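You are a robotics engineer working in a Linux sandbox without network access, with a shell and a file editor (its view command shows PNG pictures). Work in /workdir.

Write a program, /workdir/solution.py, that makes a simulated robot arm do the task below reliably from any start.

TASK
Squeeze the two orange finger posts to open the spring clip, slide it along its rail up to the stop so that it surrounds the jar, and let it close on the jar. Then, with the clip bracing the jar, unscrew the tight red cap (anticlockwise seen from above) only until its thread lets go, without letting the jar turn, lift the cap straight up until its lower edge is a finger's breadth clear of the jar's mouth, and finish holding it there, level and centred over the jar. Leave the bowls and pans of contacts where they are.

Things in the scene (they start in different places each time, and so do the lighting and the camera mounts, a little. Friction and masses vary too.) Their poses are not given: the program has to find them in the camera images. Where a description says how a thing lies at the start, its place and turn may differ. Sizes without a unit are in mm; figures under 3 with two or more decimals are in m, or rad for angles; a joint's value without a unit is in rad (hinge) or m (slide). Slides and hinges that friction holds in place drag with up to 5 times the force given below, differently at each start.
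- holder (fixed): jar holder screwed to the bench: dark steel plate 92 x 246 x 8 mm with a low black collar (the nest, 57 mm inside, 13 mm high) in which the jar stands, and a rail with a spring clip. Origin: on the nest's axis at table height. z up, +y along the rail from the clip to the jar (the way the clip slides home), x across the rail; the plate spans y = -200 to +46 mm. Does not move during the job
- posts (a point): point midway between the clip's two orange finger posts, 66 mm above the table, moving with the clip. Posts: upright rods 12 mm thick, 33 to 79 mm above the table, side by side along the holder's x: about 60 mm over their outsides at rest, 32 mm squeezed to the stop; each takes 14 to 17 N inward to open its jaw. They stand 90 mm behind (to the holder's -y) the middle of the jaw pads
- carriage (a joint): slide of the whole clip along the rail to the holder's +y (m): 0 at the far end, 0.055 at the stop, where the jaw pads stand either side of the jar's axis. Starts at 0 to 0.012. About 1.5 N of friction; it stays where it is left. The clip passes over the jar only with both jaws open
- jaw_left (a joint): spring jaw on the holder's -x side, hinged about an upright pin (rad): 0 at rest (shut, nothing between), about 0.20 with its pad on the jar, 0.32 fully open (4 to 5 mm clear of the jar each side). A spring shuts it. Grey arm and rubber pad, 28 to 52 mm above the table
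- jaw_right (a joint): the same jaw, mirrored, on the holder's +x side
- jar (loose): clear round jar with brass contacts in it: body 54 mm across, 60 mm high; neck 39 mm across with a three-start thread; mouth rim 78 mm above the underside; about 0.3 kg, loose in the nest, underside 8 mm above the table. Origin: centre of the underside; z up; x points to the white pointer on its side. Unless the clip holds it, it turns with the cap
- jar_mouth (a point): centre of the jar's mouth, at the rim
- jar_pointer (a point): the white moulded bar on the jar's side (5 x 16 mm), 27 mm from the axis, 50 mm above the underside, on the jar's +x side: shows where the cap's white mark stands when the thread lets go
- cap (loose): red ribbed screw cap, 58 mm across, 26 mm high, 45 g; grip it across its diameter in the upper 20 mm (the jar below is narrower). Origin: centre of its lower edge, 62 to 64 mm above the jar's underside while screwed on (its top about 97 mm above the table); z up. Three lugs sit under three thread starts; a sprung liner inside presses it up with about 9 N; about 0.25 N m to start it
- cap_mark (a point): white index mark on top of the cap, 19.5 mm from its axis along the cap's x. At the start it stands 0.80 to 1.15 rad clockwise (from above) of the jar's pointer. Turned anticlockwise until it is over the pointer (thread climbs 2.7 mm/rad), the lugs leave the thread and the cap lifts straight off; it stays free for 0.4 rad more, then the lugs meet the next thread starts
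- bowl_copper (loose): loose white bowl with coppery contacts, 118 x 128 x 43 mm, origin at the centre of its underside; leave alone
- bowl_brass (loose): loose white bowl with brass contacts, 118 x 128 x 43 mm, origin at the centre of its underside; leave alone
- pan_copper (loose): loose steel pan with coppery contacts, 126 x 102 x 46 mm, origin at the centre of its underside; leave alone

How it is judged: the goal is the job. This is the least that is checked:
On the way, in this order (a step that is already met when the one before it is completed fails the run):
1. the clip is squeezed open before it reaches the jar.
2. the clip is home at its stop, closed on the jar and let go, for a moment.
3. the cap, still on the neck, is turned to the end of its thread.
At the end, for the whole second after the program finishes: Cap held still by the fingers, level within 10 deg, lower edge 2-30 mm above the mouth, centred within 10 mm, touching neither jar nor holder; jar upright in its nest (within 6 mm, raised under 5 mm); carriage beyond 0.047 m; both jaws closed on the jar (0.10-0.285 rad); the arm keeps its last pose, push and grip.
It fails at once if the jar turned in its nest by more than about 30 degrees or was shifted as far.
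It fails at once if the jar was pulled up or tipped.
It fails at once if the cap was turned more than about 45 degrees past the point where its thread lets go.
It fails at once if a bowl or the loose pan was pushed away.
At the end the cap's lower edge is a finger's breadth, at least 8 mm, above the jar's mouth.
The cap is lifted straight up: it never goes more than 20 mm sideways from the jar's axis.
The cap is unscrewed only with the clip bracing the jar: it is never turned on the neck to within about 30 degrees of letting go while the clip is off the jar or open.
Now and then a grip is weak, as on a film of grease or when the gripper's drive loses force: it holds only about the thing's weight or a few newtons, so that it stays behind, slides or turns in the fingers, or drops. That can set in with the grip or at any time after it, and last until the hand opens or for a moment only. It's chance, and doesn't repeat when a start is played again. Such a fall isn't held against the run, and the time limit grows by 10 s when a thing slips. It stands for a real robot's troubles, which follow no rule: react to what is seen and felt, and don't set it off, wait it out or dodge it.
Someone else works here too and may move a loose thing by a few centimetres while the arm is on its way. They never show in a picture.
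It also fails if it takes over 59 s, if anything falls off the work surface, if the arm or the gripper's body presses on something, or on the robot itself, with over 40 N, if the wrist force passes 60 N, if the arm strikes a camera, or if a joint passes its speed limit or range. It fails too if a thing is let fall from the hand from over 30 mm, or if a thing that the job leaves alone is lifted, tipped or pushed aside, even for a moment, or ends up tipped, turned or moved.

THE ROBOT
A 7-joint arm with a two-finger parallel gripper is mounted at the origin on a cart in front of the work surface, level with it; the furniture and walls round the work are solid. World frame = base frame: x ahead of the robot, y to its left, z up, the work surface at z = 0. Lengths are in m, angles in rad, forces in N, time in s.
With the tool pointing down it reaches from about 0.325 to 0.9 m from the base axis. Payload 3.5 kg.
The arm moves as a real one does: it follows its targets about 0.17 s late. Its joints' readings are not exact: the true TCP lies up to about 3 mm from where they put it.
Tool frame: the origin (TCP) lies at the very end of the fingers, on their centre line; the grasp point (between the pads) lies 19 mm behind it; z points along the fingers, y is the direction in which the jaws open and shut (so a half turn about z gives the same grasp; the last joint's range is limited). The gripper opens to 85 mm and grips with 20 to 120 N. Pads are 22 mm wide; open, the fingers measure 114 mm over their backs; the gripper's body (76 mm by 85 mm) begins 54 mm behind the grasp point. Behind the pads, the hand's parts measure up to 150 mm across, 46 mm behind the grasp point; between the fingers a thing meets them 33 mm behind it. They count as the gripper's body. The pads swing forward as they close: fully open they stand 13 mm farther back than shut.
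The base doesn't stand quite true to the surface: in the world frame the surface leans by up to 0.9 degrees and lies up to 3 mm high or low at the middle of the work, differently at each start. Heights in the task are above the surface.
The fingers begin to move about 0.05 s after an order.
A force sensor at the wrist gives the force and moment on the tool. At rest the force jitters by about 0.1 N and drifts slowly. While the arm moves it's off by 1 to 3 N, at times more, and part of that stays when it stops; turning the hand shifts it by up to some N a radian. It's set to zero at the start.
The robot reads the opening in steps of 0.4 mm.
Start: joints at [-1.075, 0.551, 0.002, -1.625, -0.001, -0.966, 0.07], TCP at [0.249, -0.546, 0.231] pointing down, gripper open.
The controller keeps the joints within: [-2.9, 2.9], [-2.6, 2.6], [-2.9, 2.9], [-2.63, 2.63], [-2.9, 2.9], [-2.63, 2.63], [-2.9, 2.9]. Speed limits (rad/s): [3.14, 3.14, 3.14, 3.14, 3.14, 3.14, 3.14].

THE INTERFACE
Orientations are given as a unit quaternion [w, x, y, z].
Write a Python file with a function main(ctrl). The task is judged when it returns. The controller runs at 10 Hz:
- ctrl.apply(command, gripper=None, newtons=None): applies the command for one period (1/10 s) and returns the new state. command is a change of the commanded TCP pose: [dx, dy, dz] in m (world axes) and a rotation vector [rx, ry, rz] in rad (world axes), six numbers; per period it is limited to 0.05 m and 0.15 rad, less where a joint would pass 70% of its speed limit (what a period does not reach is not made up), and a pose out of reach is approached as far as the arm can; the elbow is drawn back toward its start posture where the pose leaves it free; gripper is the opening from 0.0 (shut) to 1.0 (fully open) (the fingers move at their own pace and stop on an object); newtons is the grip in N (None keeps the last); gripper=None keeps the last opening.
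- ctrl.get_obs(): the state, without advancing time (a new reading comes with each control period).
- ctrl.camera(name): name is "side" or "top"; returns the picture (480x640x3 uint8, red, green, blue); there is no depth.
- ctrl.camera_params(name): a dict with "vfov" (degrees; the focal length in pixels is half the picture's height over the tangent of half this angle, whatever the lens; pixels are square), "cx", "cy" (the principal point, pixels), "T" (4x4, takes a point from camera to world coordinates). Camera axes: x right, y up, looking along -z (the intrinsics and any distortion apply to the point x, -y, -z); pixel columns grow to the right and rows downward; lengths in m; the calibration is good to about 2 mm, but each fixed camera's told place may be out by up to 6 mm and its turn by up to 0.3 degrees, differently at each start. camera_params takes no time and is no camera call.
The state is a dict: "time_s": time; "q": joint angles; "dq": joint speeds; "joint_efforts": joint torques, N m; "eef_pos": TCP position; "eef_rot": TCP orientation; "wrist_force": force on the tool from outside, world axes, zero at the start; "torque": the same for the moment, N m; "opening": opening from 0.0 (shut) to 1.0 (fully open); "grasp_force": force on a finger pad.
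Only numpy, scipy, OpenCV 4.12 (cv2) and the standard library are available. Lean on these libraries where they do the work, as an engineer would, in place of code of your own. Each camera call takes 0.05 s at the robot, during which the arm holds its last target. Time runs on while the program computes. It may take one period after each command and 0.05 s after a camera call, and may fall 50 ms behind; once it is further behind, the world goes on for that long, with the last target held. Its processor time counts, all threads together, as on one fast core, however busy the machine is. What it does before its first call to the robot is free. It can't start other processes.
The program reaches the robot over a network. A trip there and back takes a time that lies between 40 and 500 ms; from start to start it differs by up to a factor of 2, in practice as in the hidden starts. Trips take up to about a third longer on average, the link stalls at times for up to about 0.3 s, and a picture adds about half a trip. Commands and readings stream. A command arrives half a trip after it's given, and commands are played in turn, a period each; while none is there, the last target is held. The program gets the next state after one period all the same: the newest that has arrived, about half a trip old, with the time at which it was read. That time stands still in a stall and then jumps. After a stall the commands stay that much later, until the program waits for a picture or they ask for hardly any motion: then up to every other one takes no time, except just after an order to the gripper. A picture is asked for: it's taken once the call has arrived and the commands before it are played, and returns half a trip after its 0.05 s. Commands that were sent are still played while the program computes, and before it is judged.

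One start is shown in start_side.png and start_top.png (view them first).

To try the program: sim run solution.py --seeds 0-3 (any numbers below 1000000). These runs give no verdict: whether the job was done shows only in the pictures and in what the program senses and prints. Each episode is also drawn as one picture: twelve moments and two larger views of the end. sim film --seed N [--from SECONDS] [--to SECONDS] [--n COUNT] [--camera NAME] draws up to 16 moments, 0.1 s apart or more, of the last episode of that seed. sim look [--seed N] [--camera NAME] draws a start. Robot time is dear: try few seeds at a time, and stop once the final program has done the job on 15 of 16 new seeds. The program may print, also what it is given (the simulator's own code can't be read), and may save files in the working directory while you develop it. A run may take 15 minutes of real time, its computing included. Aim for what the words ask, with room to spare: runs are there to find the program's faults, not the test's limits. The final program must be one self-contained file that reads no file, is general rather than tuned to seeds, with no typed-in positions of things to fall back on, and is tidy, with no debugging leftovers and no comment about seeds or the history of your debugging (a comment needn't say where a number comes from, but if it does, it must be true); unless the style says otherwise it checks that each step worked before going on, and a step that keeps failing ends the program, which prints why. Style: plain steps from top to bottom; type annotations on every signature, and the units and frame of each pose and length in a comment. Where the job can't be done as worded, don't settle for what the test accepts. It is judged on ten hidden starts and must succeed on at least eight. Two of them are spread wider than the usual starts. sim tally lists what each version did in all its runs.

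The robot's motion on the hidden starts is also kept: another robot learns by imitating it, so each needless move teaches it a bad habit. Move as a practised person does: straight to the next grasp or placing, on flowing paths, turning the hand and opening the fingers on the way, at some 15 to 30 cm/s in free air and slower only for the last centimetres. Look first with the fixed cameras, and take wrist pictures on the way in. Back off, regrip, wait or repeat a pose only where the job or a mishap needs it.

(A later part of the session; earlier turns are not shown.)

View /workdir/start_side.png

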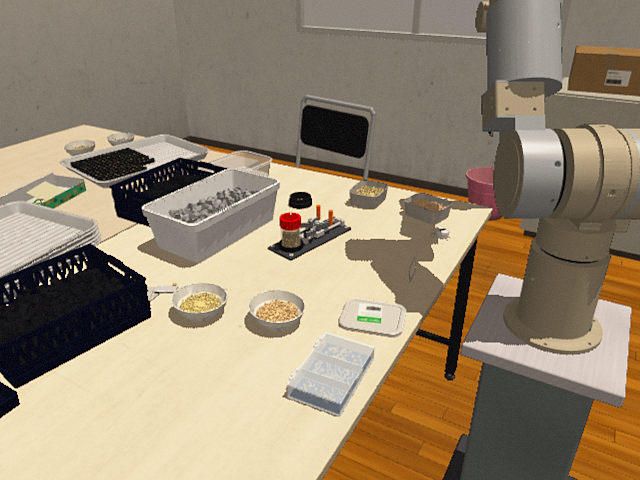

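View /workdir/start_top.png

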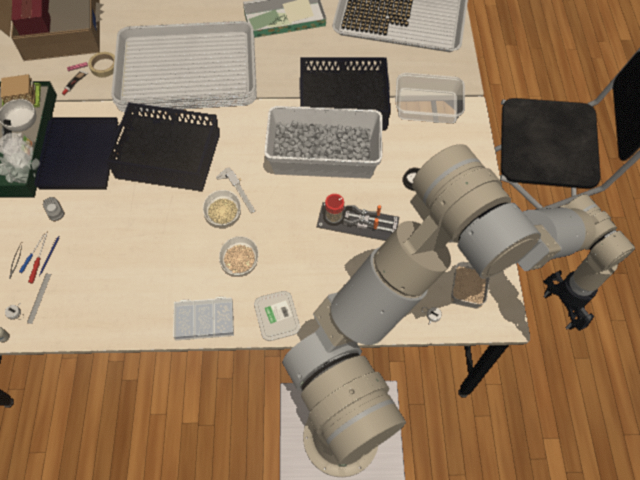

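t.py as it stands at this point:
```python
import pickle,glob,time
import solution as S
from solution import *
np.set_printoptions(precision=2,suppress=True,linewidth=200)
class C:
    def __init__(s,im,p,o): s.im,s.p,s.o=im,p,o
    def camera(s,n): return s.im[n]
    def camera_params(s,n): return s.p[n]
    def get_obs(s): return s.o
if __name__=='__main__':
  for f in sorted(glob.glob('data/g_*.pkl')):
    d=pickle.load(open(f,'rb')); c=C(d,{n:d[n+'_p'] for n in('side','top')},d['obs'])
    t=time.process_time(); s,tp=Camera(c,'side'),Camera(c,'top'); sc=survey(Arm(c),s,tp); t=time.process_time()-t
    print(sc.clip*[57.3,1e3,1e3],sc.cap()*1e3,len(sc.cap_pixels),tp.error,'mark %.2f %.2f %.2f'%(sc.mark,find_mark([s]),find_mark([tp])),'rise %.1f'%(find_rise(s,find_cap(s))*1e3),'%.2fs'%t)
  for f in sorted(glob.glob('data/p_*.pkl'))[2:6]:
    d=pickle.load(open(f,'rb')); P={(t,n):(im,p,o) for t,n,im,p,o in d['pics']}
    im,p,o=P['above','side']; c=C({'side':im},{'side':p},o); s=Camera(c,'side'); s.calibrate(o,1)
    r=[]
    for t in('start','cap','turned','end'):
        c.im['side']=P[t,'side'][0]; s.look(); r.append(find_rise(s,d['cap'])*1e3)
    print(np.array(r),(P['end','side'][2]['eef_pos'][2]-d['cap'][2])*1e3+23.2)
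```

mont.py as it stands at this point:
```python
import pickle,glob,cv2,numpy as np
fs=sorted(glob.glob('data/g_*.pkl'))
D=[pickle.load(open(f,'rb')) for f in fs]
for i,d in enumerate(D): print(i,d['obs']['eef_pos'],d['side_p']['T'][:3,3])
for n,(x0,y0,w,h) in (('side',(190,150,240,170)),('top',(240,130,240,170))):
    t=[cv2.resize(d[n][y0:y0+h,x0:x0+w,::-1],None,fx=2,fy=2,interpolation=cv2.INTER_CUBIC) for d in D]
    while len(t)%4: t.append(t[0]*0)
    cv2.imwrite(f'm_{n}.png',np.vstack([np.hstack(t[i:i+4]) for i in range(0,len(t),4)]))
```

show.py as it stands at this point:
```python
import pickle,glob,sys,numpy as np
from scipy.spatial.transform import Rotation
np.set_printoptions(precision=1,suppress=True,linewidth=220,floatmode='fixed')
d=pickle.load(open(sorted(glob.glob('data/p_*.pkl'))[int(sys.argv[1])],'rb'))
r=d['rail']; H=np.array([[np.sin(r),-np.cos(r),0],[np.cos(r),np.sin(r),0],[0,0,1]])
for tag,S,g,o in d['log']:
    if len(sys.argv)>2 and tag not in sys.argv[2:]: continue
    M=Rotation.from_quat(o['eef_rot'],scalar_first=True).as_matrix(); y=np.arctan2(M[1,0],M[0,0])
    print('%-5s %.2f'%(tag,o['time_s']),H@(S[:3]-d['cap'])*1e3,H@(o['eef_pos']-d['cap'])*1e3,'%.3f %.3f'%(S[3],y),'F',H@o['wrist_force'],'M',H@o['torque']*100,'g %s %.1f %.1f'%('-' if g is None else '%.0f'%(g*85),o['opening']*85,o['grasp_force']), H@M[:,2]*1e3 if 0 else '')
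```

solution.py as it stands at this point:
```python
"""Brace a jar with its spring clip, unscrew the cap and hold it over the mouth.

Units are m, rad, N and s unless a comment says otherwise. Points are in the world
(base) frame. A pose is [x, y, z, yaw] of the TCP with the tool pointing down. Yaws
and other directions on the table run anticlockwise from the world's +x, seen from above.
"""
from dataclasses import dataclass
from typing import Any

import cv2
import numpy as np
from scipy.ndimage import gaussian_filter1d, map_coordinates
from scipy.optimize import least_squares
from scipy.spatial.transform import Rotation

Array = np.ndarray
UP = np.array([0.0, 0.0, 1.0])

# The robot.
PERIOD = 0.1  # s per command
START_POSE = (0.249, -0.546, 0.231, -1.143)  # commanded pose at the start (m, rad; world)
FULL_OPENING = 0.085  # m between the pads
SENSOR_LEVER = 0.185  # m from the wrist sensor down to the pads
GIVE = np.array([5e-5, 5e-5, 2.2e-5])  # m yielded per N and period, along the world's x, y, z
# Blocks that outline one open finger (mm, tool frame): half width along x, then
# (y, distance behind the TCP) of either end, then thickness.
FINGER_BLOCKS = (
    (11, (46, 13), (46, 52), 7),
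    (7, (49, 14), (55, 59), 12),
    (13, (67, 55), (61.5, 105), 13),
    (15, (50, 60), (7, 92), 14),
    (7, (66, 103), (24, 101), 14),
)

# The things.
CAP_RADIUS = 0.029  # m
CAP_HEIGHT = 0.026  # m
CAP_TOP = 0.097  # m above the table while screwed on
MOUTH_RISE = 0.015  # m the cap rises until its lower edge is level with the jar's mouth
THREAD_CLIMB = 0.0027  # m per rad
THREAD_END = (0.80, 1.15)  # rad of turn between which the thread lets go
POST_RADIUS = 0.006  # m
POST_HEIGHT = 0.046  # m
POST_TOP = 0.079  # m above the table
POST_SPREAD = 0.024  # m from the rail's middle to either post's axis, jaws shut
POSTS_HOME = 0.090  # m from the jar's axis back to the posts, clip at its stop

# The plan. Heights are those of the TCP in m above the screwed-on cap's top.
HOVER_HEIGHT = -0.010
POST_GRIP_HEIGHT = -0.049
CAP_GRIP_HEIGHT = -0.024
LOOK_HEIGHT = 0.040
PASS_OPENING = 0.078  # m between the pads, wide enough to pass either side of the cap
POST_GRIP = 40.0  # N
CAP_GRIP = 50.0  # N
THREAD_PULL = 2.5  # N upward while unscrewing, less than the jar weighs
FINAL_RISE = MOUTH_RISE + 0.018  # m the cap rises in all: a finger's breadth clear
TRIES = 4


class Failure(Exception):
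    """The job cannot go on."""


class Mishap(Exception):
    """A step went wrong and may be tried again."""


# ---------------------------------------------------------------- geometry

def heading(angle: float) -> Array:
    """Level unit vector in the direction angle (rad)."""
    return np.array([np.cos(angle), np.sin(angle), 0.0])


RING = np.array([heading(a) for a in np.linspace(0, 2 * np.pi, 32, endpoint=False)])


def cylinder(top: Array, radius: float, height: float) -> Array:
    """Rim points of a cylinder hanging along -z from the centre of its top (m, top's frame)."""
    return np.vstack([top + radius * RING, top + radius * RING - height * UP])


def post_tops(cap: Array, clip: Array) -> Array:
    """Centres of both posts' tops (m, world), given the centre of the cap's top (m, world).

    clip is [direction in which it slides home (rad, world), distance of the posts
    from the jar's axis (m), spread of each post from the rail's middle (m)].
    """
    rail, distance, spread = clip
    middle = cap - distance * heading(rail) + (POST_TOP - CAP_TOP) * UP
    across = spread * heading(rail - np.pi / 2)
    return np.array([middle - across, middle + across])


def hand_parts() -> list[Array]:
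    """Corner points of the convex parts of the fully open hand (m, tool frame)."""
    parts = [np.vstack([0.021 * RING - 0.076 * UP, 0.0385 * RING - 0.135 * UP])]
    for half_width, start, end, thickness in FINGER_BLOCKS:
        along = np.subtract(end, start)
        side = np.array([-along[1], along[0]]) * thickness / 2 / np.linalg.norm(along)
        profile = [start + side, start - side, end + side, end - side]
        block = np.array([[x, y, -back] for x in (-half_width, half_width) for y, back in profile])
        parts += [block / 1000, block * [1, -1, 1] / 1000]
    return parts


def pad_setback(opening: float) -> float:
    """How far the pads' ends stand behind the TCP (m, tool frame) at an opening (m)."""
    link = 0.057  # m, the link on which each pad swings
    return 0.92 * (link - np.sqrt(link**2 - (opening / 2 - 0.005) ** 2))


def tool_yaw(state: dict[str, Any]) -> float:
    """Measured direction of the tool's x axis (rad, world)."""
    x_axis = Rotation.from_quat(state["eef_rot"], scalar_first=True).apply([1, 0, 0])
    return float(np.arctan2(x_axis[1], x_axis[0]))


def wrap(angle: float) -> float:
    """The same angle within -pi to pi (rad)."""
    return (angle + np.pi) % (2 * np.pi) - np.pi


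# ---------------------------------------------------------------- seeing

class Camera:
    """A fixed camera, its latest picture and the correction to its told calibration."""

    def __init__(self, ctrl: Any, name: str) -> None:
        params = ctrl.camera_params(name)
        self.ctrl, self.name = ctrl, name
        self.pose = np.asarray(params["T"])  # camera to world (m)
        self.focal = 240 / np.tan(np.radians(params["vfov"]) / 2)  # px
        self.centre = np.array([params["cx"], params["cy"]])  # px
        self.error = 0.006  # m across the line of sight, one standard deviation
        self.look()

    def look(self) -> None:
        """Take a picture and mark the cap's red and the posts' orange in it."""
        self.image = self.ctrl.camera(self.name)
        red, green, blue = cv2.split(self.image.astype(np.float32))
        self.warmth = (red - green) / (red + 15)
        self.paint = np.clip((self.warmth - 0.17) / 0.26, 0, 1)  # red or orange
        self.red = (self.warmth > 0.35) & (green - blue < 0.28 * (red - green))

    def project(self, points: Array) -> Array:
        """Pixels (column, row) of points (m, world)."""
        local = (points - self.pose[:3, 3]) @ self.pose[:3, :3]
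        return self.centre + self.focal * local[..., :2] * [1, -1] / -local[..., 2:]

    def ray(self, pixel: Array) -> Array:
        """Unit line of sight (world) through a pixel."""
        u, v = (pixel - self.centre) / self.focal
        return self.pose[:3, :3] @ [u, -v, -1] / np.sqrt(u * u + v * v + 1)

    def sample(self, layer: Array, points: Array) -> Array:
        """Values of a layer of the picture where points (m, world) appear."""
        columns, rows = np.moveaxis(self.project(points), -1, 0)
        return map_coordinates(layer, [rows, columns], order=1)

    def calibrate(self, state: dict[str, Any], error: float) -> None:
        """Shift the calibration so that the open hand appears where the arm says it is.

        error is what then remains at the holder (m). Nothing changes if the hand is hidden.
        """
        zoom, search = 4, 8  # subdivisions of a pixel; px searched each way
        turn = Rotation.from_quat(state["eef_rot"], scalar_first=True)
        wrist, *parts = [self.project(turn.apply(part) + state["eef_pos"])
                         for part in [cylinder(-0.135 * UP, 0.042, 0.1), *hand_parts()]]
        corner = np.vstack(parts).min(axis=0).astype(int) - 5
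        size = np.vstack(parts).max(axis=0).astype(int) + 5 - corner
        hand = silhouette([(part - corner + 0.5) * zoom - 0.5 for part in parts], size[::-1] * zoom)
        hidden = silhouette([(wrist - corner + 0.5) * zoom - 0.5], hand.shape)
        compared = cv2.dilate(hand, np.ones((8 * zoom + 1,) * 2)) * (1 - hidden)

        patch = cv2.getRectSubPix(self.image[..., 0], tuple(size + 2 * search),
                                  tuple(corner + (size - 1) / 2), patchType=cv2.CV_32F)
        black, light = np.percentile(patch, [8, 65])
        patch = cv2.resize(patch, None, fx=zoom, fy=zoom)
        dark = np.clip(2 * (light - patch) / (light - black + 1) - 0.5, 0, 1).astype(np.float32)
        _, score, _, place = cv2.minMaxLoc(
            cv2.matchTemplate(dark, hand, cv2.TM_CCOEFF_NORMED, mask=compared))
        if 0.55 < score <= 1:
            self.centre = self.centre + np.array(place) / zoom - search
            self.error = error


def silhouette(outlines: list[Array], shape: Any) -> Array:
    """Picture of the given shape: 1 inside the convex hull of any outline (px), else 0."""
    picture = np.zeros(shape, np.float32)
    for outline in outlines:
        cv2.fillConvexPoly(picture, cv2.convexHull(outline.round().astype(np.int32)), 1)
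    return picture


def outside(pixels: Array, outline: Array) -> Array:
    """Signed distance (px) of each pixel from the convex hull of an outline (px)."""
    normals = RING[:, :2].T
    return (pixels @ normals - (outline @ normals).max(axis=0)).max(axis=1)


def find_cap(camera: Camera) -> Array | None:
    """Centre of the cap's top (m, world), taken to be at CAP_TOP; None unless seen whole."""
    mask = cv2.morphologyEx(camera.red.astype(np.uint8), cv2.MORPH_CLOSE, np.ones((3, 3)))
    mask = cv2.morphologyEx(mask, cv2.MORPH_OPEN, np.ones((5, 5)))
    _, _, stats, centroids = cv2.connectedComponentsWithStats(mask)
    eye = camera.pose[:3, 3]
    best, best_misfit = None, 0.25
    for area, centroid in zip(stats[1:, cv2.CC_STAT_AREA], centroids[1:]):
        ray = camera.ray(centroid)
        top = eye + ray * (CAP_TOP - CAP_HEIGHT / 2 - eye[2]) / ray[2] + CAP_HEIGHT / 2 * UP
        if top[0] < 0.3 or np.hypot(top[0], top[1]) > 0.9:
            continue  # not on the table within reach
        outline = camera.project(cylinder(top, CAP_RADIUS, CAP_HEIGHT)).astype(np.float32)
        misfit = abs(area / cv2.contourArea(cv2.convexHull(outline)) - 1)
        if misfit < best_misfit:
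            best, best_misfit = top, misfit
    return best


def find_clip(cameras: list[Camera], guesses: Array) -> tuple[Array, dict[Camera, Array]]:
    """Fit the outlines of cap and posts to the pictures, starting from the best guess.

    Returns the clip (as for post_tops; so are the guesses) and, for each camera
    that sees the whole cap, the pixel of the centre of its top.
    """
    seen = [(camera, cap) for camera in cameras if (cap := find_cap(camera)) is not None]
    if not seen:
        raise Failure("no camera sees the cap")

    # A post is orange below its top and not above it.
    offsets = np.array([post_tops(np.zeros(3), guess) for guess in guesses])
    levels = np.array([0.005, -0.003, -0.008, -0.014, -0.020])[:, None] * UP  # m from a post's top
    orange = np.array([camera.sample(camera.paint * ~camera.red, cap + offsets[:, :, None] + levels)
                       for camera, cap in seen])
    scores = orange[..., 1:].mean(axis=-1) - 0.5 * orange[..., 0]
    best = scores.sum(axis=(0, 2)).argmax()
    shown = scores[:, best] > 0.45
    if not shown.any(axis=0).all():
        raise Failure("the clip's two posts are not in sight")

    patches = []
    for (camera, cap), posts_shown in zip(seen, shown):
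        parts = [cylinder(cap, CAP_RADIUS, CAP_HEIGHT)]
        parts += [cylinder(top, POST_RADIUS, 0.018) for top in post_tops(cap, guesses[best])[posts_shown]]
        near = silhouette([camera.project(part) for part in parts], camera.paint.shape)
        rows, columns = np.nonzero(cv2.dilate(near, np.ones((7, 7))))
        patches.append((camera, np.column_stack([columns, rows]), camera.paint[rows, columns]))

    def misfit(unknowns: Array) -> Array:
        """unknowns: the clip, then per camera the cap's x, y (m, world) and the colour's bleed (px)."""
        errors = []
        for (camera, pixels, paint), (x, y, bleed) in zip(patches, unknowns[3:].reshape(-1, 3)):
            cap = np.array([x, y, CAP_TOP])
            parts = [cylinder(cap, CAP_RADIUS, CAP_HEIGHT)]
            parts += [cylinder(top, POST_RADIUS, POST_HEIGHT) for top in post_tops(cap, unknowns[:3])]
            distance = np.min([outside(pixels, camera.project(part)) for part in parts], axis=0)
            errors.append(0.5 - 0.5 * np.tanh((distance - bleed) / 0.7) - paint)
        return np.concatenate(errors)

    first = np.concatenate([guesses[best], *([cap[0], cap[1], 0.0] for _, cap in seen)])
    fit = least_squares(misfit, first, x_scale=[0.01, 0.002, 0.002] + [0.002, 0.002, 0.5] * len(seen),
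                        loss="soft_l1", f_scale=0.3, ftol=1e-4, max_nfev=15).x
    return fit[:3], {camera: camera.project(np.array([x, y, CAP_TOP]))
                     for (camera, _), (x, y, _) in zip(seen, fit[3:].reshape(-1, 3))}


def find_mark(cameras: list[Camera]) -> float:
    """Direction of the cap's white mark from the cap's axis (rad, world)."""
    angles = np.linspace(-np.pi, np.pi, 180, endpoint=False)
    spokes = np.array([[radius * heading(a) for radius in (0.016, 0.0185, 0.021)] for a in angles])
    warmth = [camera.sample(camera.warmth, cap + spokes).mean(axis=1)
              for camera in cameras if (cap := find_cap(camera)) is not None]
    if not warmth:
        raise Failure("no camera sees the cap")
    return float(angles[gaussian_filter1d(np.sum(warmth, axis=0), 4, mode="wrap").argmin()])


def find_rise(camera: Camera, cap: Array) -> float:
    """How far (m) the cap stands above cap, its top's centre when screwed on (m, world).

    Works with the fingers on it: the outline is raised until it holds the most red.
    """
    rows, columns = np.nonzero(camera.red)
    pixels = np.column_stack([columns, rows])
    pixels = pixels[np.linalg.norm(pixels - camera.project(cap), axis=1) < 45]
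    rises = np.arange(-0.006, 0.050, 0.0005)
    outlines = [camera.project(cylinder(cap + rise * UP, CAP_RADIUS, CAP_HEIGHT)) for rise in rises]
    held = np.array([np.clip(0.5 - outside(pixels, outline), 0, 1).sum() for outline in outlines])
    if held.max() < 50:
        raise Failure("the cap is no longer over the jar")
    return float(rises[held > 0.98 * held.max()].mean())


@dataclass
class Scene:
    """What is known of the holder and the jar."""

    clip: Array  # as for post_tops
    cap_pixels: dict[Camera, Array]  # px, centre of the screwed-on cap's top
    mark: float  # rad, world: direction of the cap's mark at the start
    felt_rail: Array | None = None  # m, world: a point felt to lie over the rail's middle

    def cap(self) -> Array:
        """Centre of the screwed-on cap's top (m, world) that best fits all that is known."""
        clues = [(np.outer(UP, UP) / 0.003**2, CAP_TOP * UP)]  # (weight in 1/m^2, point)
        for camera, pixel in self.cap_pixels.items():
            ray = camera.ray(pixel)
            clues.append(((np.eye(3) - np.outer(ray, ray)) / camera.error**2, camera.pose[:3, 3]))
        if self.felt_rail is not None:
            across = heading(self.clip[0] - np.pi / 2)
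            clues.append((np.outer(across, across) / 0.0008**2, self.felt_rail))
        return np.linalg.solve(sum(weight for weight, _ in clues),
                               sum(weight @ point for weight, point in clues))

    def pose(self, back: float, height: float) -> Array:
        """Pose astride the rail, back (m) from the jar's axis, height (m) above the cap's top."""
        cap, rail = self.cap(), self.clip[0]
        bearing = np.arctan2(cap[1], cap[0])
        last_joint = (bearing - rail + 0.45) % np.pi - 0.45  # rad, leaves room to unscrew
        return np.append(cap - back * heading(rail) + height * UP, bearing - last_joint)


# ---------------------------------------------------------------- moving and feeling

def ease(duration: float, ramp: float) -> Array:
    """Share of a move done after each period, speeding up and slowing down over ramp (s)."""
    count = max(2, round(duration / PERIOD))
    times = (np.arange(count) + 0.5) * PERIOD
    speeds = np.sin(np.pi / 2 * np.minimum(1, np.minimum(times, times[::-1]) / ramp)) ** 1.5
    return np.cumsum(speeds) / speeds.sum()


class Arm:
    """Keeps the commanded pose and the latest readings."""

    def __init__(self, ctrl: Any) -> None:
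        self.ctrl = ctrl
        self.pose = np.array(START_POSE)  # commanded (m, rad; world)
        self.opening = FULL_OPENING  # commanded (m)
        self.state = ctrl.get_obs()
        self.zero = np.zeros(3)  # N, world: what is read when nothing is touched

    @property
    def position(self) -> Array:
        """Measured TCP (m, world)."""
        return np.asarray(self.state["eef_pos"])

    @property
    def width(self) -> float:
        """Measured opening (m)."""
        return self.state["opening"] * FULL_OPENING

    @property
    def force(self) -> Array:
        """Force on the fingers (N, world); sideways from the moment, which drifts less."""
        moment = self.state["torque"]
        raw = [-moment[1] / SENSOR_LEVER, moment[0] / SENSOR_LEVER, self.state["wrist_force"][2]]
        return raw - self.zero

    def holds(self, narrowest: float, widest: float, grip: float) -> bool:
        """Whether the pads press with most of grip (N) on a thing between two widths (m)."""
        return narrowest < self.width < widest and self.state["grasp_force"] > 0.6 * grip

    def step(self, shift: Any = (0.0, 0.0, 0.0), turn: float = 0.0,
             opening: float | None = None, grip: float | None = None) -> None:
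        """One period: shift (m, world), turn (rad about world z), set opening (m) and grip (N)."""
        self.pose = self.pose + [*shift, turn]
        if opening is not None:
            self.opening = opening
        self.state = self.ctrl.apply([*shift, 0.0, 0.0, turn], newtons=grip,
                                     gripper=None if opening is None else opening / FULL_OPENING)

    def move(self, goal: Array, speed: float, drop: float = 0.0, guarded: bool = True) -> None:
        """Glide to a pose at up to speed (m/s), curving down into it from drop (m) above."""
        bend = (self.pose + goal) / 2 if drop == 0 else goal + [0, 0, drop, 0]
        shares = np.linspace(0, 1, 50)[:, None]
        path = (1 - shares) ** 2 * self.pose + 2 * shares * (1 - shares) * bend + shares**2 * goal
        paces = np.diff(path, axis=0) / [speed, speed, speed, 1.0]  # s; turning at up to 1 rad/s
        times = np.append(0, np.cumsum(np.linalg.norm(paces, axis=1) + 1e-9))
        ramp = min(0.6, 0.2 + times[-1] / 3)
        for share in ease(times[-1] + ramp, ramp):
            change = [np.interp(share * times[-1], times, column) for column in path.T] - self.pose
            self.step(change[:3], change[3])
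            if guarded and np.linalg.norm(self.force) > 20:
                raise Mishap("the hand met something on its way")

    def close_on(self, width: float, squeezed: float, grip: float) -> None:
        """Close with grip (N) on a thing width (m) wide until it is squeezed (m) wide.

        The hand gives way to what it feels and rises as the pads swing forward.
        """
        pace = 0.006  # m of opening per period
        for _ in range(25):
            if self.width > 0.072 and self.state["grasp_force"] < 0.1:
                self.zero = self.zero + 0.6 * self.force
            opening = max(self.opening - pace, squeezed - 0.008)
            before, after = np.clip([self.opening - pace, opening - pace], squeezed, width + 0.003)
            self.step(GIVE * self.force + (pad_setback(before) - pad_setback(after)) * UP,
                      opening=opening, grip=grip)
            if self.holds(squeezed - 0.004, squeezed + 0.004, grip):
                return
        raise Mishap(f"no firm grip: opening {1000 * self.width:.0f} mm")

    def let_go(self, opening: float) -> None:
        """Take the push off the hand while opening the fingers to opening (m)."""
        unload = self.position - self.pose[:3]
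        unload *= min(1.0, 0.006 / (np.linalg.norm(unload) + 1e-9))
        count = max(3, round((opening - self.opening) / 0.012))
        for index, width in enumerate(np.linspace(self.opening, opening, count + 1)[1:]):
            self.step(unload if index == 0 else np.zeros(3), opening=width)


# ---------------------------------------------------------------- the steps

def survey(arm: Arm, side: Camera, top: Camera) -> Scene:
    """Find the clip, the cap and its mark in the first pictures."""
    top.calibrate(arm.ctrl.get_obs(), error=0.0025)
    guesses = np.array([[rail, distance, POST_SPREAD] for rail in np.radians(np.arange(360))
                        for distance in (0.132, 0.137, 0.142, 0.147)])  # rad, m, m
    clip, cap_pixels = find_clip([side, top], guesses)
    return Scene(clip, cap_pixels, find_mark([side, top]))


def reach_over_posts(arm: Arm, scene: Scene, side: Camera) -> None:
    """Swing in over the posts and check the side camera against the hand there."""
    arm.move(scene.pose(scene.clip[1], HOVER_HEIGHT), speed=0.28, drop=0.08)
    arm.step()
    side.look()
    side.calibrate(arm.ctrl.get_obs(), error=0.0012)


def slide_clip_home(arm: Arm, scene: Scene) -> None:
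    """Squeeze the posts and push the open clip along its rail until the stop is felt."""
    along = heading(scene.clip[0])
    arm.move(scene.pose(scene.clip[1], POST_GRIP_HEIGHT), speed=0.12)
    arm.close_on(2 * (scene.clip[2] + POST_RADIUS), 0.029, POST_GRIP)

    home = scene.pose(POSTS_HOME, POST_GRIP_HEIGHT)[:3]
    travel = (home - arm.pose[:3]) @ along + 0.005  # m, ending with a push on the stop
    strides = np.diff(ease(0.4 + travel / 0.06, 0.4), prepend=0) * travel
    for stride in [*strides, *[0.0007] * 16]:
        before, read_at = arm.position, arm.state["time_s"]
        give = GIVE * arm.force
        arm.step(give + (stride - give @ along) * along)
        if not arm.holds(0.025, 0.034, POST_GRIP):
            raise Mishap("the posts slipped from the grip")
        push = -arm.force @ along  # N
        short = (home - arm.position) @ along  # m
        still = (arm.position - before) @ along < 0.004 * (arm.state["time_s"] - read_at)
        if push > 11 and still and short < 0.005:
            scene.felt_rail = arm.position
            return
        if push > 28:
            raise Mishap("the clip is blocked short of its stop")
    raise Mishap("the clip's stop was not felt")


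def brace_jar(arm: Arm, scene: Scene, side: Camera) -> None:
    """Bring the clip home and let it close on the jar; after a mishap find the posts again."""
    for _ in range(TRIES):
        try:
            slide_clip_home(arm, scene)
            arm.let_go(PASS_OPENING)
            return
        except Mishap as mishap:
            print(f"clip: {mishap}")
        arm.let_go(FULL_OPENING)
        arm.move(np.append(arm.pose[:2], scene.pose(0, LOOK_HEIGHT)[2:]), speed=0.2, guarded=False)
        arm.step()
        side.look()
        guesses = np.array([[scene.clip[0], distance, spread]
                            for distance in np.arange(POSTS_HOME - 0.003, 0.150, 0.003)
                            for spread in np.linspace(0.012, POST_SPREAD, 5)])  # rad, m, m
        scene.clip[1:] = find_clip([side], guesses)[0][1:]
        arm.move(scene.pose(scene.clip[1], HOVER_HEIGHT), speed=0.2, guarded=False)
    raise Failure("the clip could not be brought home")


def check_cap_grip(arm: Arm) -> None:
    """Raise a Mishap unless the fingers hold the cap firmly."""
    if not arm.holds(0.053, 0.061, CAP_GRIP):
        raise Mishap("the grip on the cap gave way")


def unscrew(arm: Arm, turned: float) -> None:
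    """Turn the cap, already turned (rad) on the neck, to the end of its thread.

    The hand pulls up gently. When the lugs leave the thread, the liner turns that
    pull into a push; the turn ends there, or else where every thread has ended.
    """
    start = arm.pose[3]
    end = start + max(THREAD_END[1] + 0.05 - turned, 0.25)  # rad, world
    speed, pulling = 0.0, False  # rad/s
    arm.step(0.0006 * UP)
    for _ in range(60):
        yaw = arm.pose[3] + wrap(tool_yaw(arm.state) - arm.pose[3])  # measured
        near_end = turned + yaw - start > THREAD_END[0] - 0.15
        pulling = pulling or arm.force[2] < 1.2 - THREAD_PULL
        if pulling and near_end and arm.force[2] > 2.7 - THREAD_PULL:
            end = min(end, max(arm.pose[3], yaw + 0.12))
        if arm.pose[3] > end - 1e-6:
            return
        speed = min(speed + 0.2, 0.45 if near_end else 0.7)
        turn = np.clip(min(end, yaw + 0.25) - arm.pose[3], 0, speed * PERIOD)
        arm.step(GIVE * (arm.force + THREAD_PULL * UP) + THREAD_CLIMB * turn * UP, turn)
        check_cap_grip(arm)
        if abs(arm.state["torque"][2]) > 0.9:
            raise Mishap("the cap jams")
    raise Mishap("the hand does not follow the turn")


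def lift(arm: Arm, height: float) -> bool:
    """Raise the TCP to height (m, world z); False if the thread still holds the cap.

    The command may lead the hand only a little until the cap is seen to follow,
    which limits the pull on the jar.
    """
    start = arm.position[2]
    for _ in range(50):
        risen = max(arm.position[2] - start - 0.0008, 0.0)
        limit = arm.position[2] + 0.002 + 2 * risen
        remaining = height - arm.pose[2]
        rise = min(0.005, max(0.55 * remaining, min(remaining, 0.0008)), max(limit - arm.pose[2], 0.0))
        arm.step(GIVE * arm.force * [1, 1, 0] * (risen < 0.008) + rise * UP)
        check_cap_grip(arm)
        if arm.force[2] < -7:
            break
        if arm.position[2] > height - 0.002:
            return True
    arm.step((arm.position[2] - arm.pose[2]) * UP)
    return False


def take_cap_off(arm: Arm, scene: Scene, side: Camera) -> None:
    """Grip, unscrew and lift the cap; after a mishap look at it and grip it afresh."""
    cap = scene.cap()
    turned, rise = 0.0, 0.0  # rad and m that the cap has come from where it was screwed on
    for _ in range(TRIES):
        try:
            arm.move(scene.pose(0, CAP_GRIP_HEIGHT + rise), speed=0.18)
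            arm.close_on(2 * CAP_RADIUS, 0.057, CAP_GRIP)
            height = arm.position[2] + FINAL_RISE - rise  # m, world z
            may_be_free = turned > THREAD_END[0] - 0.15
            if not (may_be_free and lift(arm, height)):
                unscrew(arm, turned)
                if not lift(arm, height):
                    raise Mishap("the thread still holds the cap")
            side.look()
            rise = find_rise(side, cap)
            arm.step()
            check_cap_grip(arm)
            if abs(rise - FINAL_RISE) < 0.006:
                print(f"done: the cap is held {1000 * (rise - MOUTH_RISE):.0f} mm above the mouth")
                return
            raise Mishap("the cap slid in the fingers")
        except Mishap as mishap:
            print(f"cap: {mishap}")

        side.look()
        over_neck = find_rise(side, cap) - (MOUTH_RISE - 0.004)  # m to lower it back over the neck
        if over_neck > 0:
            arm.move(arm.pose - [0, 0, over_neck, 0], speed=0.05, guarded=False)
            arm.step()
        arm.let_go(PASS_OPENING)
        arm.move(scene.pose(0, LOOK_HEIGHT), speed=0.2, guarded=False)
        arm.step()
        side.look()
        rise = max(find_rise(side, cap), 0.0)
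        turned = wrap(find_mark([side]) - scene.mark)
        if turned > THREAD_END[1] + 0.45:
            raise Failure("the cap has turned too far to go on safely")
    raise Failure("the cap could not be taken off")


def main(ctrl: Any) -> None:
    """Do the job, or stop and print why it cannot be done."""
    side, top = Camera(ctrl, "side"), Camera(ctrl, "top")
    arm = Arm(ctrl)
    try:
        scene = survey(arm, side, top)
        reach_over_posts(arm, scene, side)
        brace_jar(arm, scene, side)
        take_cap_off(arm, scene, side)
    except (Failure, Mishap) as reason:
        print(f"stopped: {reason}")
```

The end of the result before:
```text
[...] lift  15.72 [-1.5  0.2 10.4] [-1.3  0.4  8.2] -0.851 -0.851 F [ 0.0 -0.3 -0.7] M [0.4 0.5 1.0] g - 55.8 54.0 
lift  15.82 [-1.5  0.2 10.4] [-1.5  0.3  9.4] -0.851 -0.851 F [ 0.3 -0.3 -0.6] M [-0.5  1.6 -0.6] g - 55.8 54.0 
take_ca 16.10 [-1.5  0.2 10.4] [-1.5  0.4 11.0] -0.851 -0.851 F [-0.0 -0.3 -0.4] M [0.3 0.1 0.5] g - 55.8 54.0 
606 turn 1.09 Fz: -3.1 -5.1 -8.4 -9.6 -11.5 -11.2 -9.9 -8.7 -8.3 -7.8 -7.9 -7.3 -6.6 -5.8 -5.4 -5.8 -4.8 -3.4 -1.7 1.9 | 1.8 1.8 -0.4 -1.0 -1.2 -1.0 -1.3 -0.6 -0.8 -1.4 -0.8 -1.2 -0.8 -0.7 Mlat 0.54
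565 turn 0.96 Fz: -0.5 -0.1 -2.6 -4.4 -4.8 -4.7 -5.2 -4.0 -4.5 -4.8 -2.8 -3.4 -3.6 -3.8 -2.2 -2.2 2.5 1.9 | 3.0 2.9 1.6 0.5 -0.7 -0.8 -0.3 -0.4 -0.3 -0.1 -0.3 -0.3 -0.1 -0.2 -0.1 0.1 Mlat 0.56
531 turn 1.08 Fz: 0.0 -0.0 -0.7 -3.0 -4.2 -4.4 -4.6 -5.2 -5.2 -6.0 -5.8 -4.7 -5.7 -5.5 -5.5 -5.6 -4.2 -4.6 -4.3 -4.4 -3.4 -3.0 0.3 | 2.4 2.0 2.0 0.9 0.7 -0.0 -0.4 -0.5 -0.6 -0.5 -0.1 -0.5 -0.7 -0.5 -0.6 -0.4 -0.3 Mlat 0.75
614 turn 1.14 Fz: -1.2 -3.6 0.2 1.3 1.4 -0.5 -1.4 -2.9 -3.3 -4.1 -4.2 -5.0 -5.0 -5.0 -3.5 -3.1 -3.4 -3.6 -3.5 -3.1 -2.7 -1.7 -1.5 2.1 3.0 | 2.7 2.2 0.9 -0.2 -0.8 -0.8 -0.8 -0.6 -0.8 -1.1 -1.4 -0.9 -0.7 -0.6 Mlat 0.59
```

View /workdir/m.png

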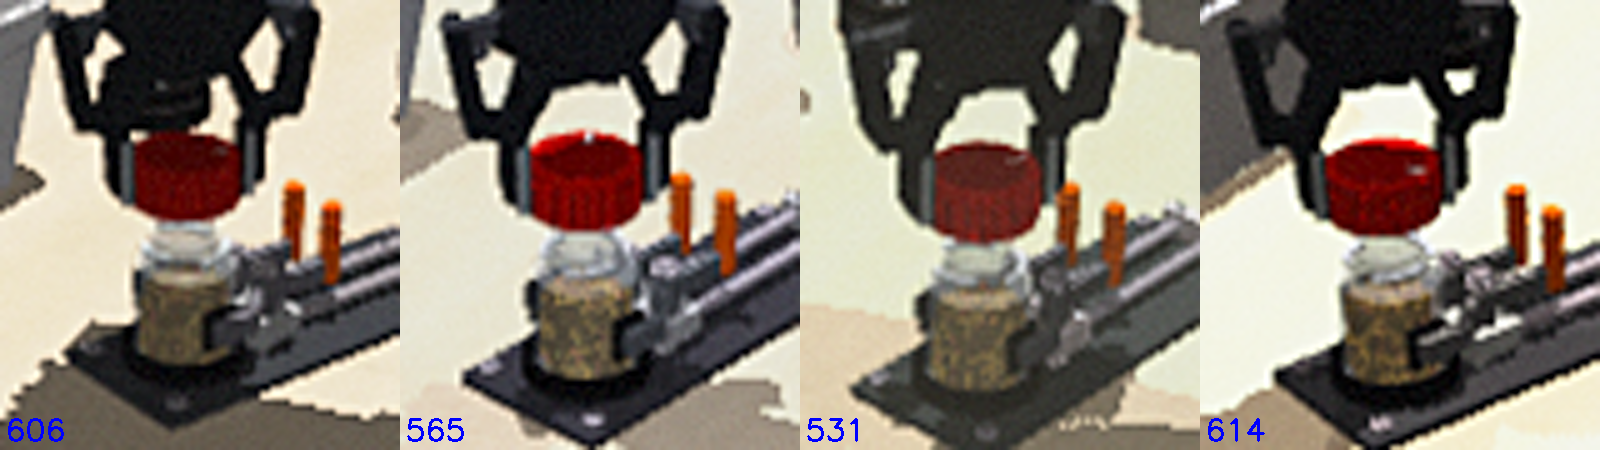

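```bash
cd /workdir; python3 - <<'E'
s=open('solution.py').read()
def rep(a,b):
    global s
    assert s.count(a)==1,a
    s=s.replace(a,b)
rep("zoom, search = 4, 8","zoom, search = 4, 7")
rep('''    def let_go(self, opening: float) -> None:
        """Take the push off the hand while opening the fingers to opening (m)."""
        unload = self.position - self.pose[:3]
        unload *= min(1.0, 0.006 / (np.linalg.norm(unload) + 1e-9))
        count = max(3, round((opening - self.opening) / 0.012))
        for index, width in enumerate(np.linspace(self.opening, opening, count + 1)[1:]):
            self.step(unload if index == 0 else np.zeros(3), opening=width)
''','''    def let_go(self, opening: float) -> float:
        """Take the push off the hand while opening the fingers to opening (m).

        Returns the last opening (m) at which something still pressed on the pads.
        """
        unload = self.position - self.pose[:3]
        unload *= min(1.0, 0.007 / (np.linalg.norm(unload) + 1e-9))
        pressed_at = self.width
        self.step(unload, opening=min(self.width + 0.004, opening))
        for _ in range(20):
            if self.state["grasp_force"] > 5:
                pressed_at = self.width
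            elif self.opening >= opening:
                return pressed_at
            self.step(opening=min(self.opening + 0.012, opening))
        raise Failure("the fingers do not come free")
''')
rep("@ along + 0.005  # m, ending","@ along + 0.0065  # m, ending")
rep('''            arm.let_go(PASS_OPENING)
            return
''','''            if arm.let_go(PASS_OPENING) < 0.049:  # m over the posts: the jar holds the jaws apart
                return
            raise Mishap("the jaws shut without the jar between them")
''')
a=s.index("def unscrew("); b=s.index("def lift(")
s=s[:a]+'''def unscrew(arm: Arm, turned: float) -> None:
    """Turn the cap, already turned (rad) on the neck, until its thread is felt to let go.

    The hand pulls up gently. When the lugs leave the thread, the liner turns that
    pull into a push.
    """
    start = arm.pose[3]  # rad, world
    end = start + max(THREAD_END[1] + 0.12 - turned, 0.2)  # rad, world: past every thread's end
    speed, pulled, freed = 0.0, False, False  # speed in rad/s
    for _ in range(60):
        yaw = arm.pose[3] + wrap(tool_yaw(arm.state) - arm.pose[3])  # rad, world, measured
        near_end = turned + yaw - start > THREAD_END[0] - 0.15
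        pulled = pulled or arm.force[2] < -0.4 * THREAD_PULL
        if pulled and near_end and not freed and arm.force[2] > 0.8:
            freed, end = True, yaw + 0.12  # a little further, so that the lugs pass cleanly
        if freed and arm.pose[3] > end - 1e-6:
            return
        if yaw > end - 0.01:
            break
        speed = min(speed + 0.2, 0.45 if near_end else 0.7)
        turn = np.clip(min(end, yaw + 0.25) - arm.pose[3], 0, speed * PERIOD)
        arm.step(GIVE * (arm.force + THREAD_PULL * UP) + THREAD_CLIMB * turn * UP, turn)
        check_cap_grip(arm)
        if abs(arm.state["torque"][2]) > 0.9:  # N m
            raise Mishap("the cap jams")
    raise Mishap("the thread was not felt to let go")


'''+s[b:]
rep('''            arm.close_on(2 * CAP_RADIUS, 0.057, CAP_GRIP)
''','''            arm.step()
            arm.close_on(2 * CAP_RADIUS, 0.057, CAP_GRIP)
''')
rep("THREAD_END[1] + 0.45","THREAD_END[1] + 0.4")
open('solution.py','w').write(s)
E
python3 - <<'E'
import pickle,glob,numpy as np
from solution import *
from t import C
np.set_printoptions(precision=1,suppress=True,linewidth=200)
for f in sorted(glob.glob('data/g_*.pkl'))[::2]:
    d=pickle.load(open(f,'rb')); P={n:d[n+'_p'] for n in('side','top')}
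    c=C(d,P,d['obs']); s,tp=Camera(c,'side'),Camera(c,'top'); ref=survey(Arm(c),s,tp); u,v=ref.cap_pixels[tp].astype(int); out=[]
    for mode in(0,1,2):
      for k in (2,4,6,30):
        im=d['top'].copy()
        if mode==0: im[v-50:v-8+k]=220
        elif mode==1: im[v+13-k:v+50]=220
        else: im[v-50:v+50,u+10-k:u+90]=120
        c=C({'side':d['side'],'top':im},P,d['obs']); s,t2=Camera(c,'side'),Camera(c,'top'); sc=survey(Arm(c),s,t2)
        out.append(('%.1f'%np.linalg.norm(sc.cap_pixels[t2]-ref.cap_pixels[tp]) if t2 in sc.cap_pixels else ' - ')+'/%.1f'%np.degrees(sc.clip[0]-ref.clip[0]))
    print(*out)
for f in sorted(glob.glob('data/p_*.pkl'))[-4:]:
    d=pickle.load(open(f,'rb'))
    if abs(d['cap'][0]-.606)<.002: 
        for l in d['log']:
            if l[0] in('close_o','unscrew') and l[3]['time_s']>8: print(l[0],(l[1][:3]-d['cap'])*1e3,(l[3]['eef_pos']-d['cap'])*1e3,l[3]['wrist_force'],l[3]['grasp_force'])
E
```

```text
0.3/0.0 1.0/0.0  - /0.0  - /0.0 0.6/-0.1 1.1/-0.1  - /0.0  - /0.0 1.2/0.0  - /0.0  - /0.0  - /0.0
0.1/0.1 0.5/0.3 0.8/0.4  - /-1.3 0.8/0.2 1.6/-0.6  - /-1.3  - /-1.3 0.7/-1.3  - /-1.3  - /-1.3  - /-1.3
0.1/0.0 0.6/0.1  - /-1.1  - /-1.1 0.7/-1.1  - /-1.1  - /-1.1  - /-1.1 0.6/-1.1  - /-1.1  - /-1.1  - /-1.1
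0.2/-0.0  - /-0.0  - /-0.0  - /-0.0 0.5/-0.0  - /-0.0  - /-0.0  - /-0.0  - /-0.0  - /-0.0  - /-0.0  - /-0.0
0.3/0.1 0.8/0.2 1.6/0.1  - /0.2 0.8/0.1 1.4/0.1  - /0.2  - /0.2 0.8/0.2 1.7/0.2  - /0.2  - /0.2
0.2/0.1 0.5/0.2  - /-1.1  - /-1.1 0.4/-1.1 1.0/-1.1  - /-1.1  - /-1.1 0.6/-1.1  - /-1.1  - /-1.1  - /-1.1
0.1/0.0 0.5/0.1  - /0.1  - /0.1 0.6/0.1  - /0.1  - /0.1  - /0.1 0.5/0.1  - /0.1  - /0.1  - /0.1
close_o [  0.   0. -24.] [ -1.9  -6.5 -24.4] [0.1 0.6 0.5] 0.0
close_o [  0.    0.  -23.8] [ -0.7  -2.3 -23.8] [ 0.2 -0.5 -0. ] 0.0
close_o [  0.    0.  -23.1] [ -0.6  -1.3 -23.8] [ 0.2 -0.5 -0.4] 0.0
close_o [ -0.   -0.  -23.1] [ -0.6  -1.  -23.8] [ 0.4 -0.7 -0.5] 0.0
close_o [ -0.   -0.  -23.1] [ -0.3  -0.3 -23.8] [ 0.  -0.8  6.1] 27.12864158966113
close_o [  0.  -0. -23.] [ -0.2  -0.2 -23.4] [-0.1 -1.1 -1.2] 53.19496448559221
unscrew [  0.   -0.  -22.4] [ -0.2  -0.2 -23.3] [-0.2 -1.7 -3.1] 53.48584471503273
unscrew [  0.   -0.1 -22.4] [ -0.2  -0.2 -23.2] [ 0.4 -1.9 -5.1] 53.86107639817055
unscrew [  0.1  -0.2 -22.3] [ -0.4  -0.1 -23.1] [ 0.6 -1.9 -8.4] 54.50944523094222
unscrew [  0.1  -0.3 -22.3] [ -0.9   0.1 -23. ] [ 0.  -2.  -9.6] 54.835426393838134
unscrew [  0.1  -0.4 -22.3] [ -1.2   0.3 -22.9] [ -0.6  -1.6 -11.5] 55.12389923504088
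unscrew [  0.1  -0.4 -22.3] [ -1.2   0.5 -22.7] [ -1.2  -0.1 -11.2] 55.23573762009619
unscrew [  0.1  -0.4 -22.3] [ -1.2   0.7 -22.6] [-0.9 -0.1 -9.9] 55.32764096336905
unscrew [  0.1  -0.4 -22.2] [ -1.1   0.7 -22.4] [-0.7  0.4 -8.7] 55.40043102228083
unscrew [  0.1  -0.3 -22.2] [ -1.    0.6 -22.2] [-1.1  0.4 -8.3] 55.443338242184836
unscrew [  0.   -0.3 -22.1] [ -0.9   0.5 -22.1] [-0.9  1.4 -7.8] 55.47107833059272
unscrew [  0.   -0.2 -22.1] [ -0.7   0.5 -21.9] [-0.7  0.9 -7.9] 55.519967146392446
unscrew [  0.   -0.1 -22. ] [ -0.8   0.5 -21.8] [-1.1  1.1 -7.3] 55.64244394947309
unscrew [ -0.   -0.1 -21.9] [ -0.9   0.4 -21.6] [-1.1  2.  -6.6] 55.68548026290955
unscrew [ -0.1  -0.  -21.9] [ -0.9   0.2 -21.5] [-1.9  1.  -5.8] 55.718801859766245
unscrew [ -0.1   0.  -21.7] [ -0.8   0.1 -21.3] [-0.7 -0.1 -5.4] 55.73632195475511
unscrew [ -0.2   0.1 -21.7] [ -0.7   0.  -21.1] [-2.2  1.2 -5.8] 55.75157121842494
unscrew [ -0.2   0.1 -21.6] [ -0.9   0.1 -21. ] [-2.2  0.9 -4.8] 55.8249680721201
unscrew [ -0.3   0.1 -21.6] [ -1.   -0.1 -20.8] [-2.   1.2 -3.4] 55.910116719896905
unscrew [ -0.4   0.1 -21.5] [ -0.9  -0.2 -20.4] [-2.7  0.8 -1.7] 56.04374295420712
unscrew [ -0.5   0.2 -21.3] [ -0.7  -0.6 -19.9] [-3.1  0.3  1.9] 56.368190247158054
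```

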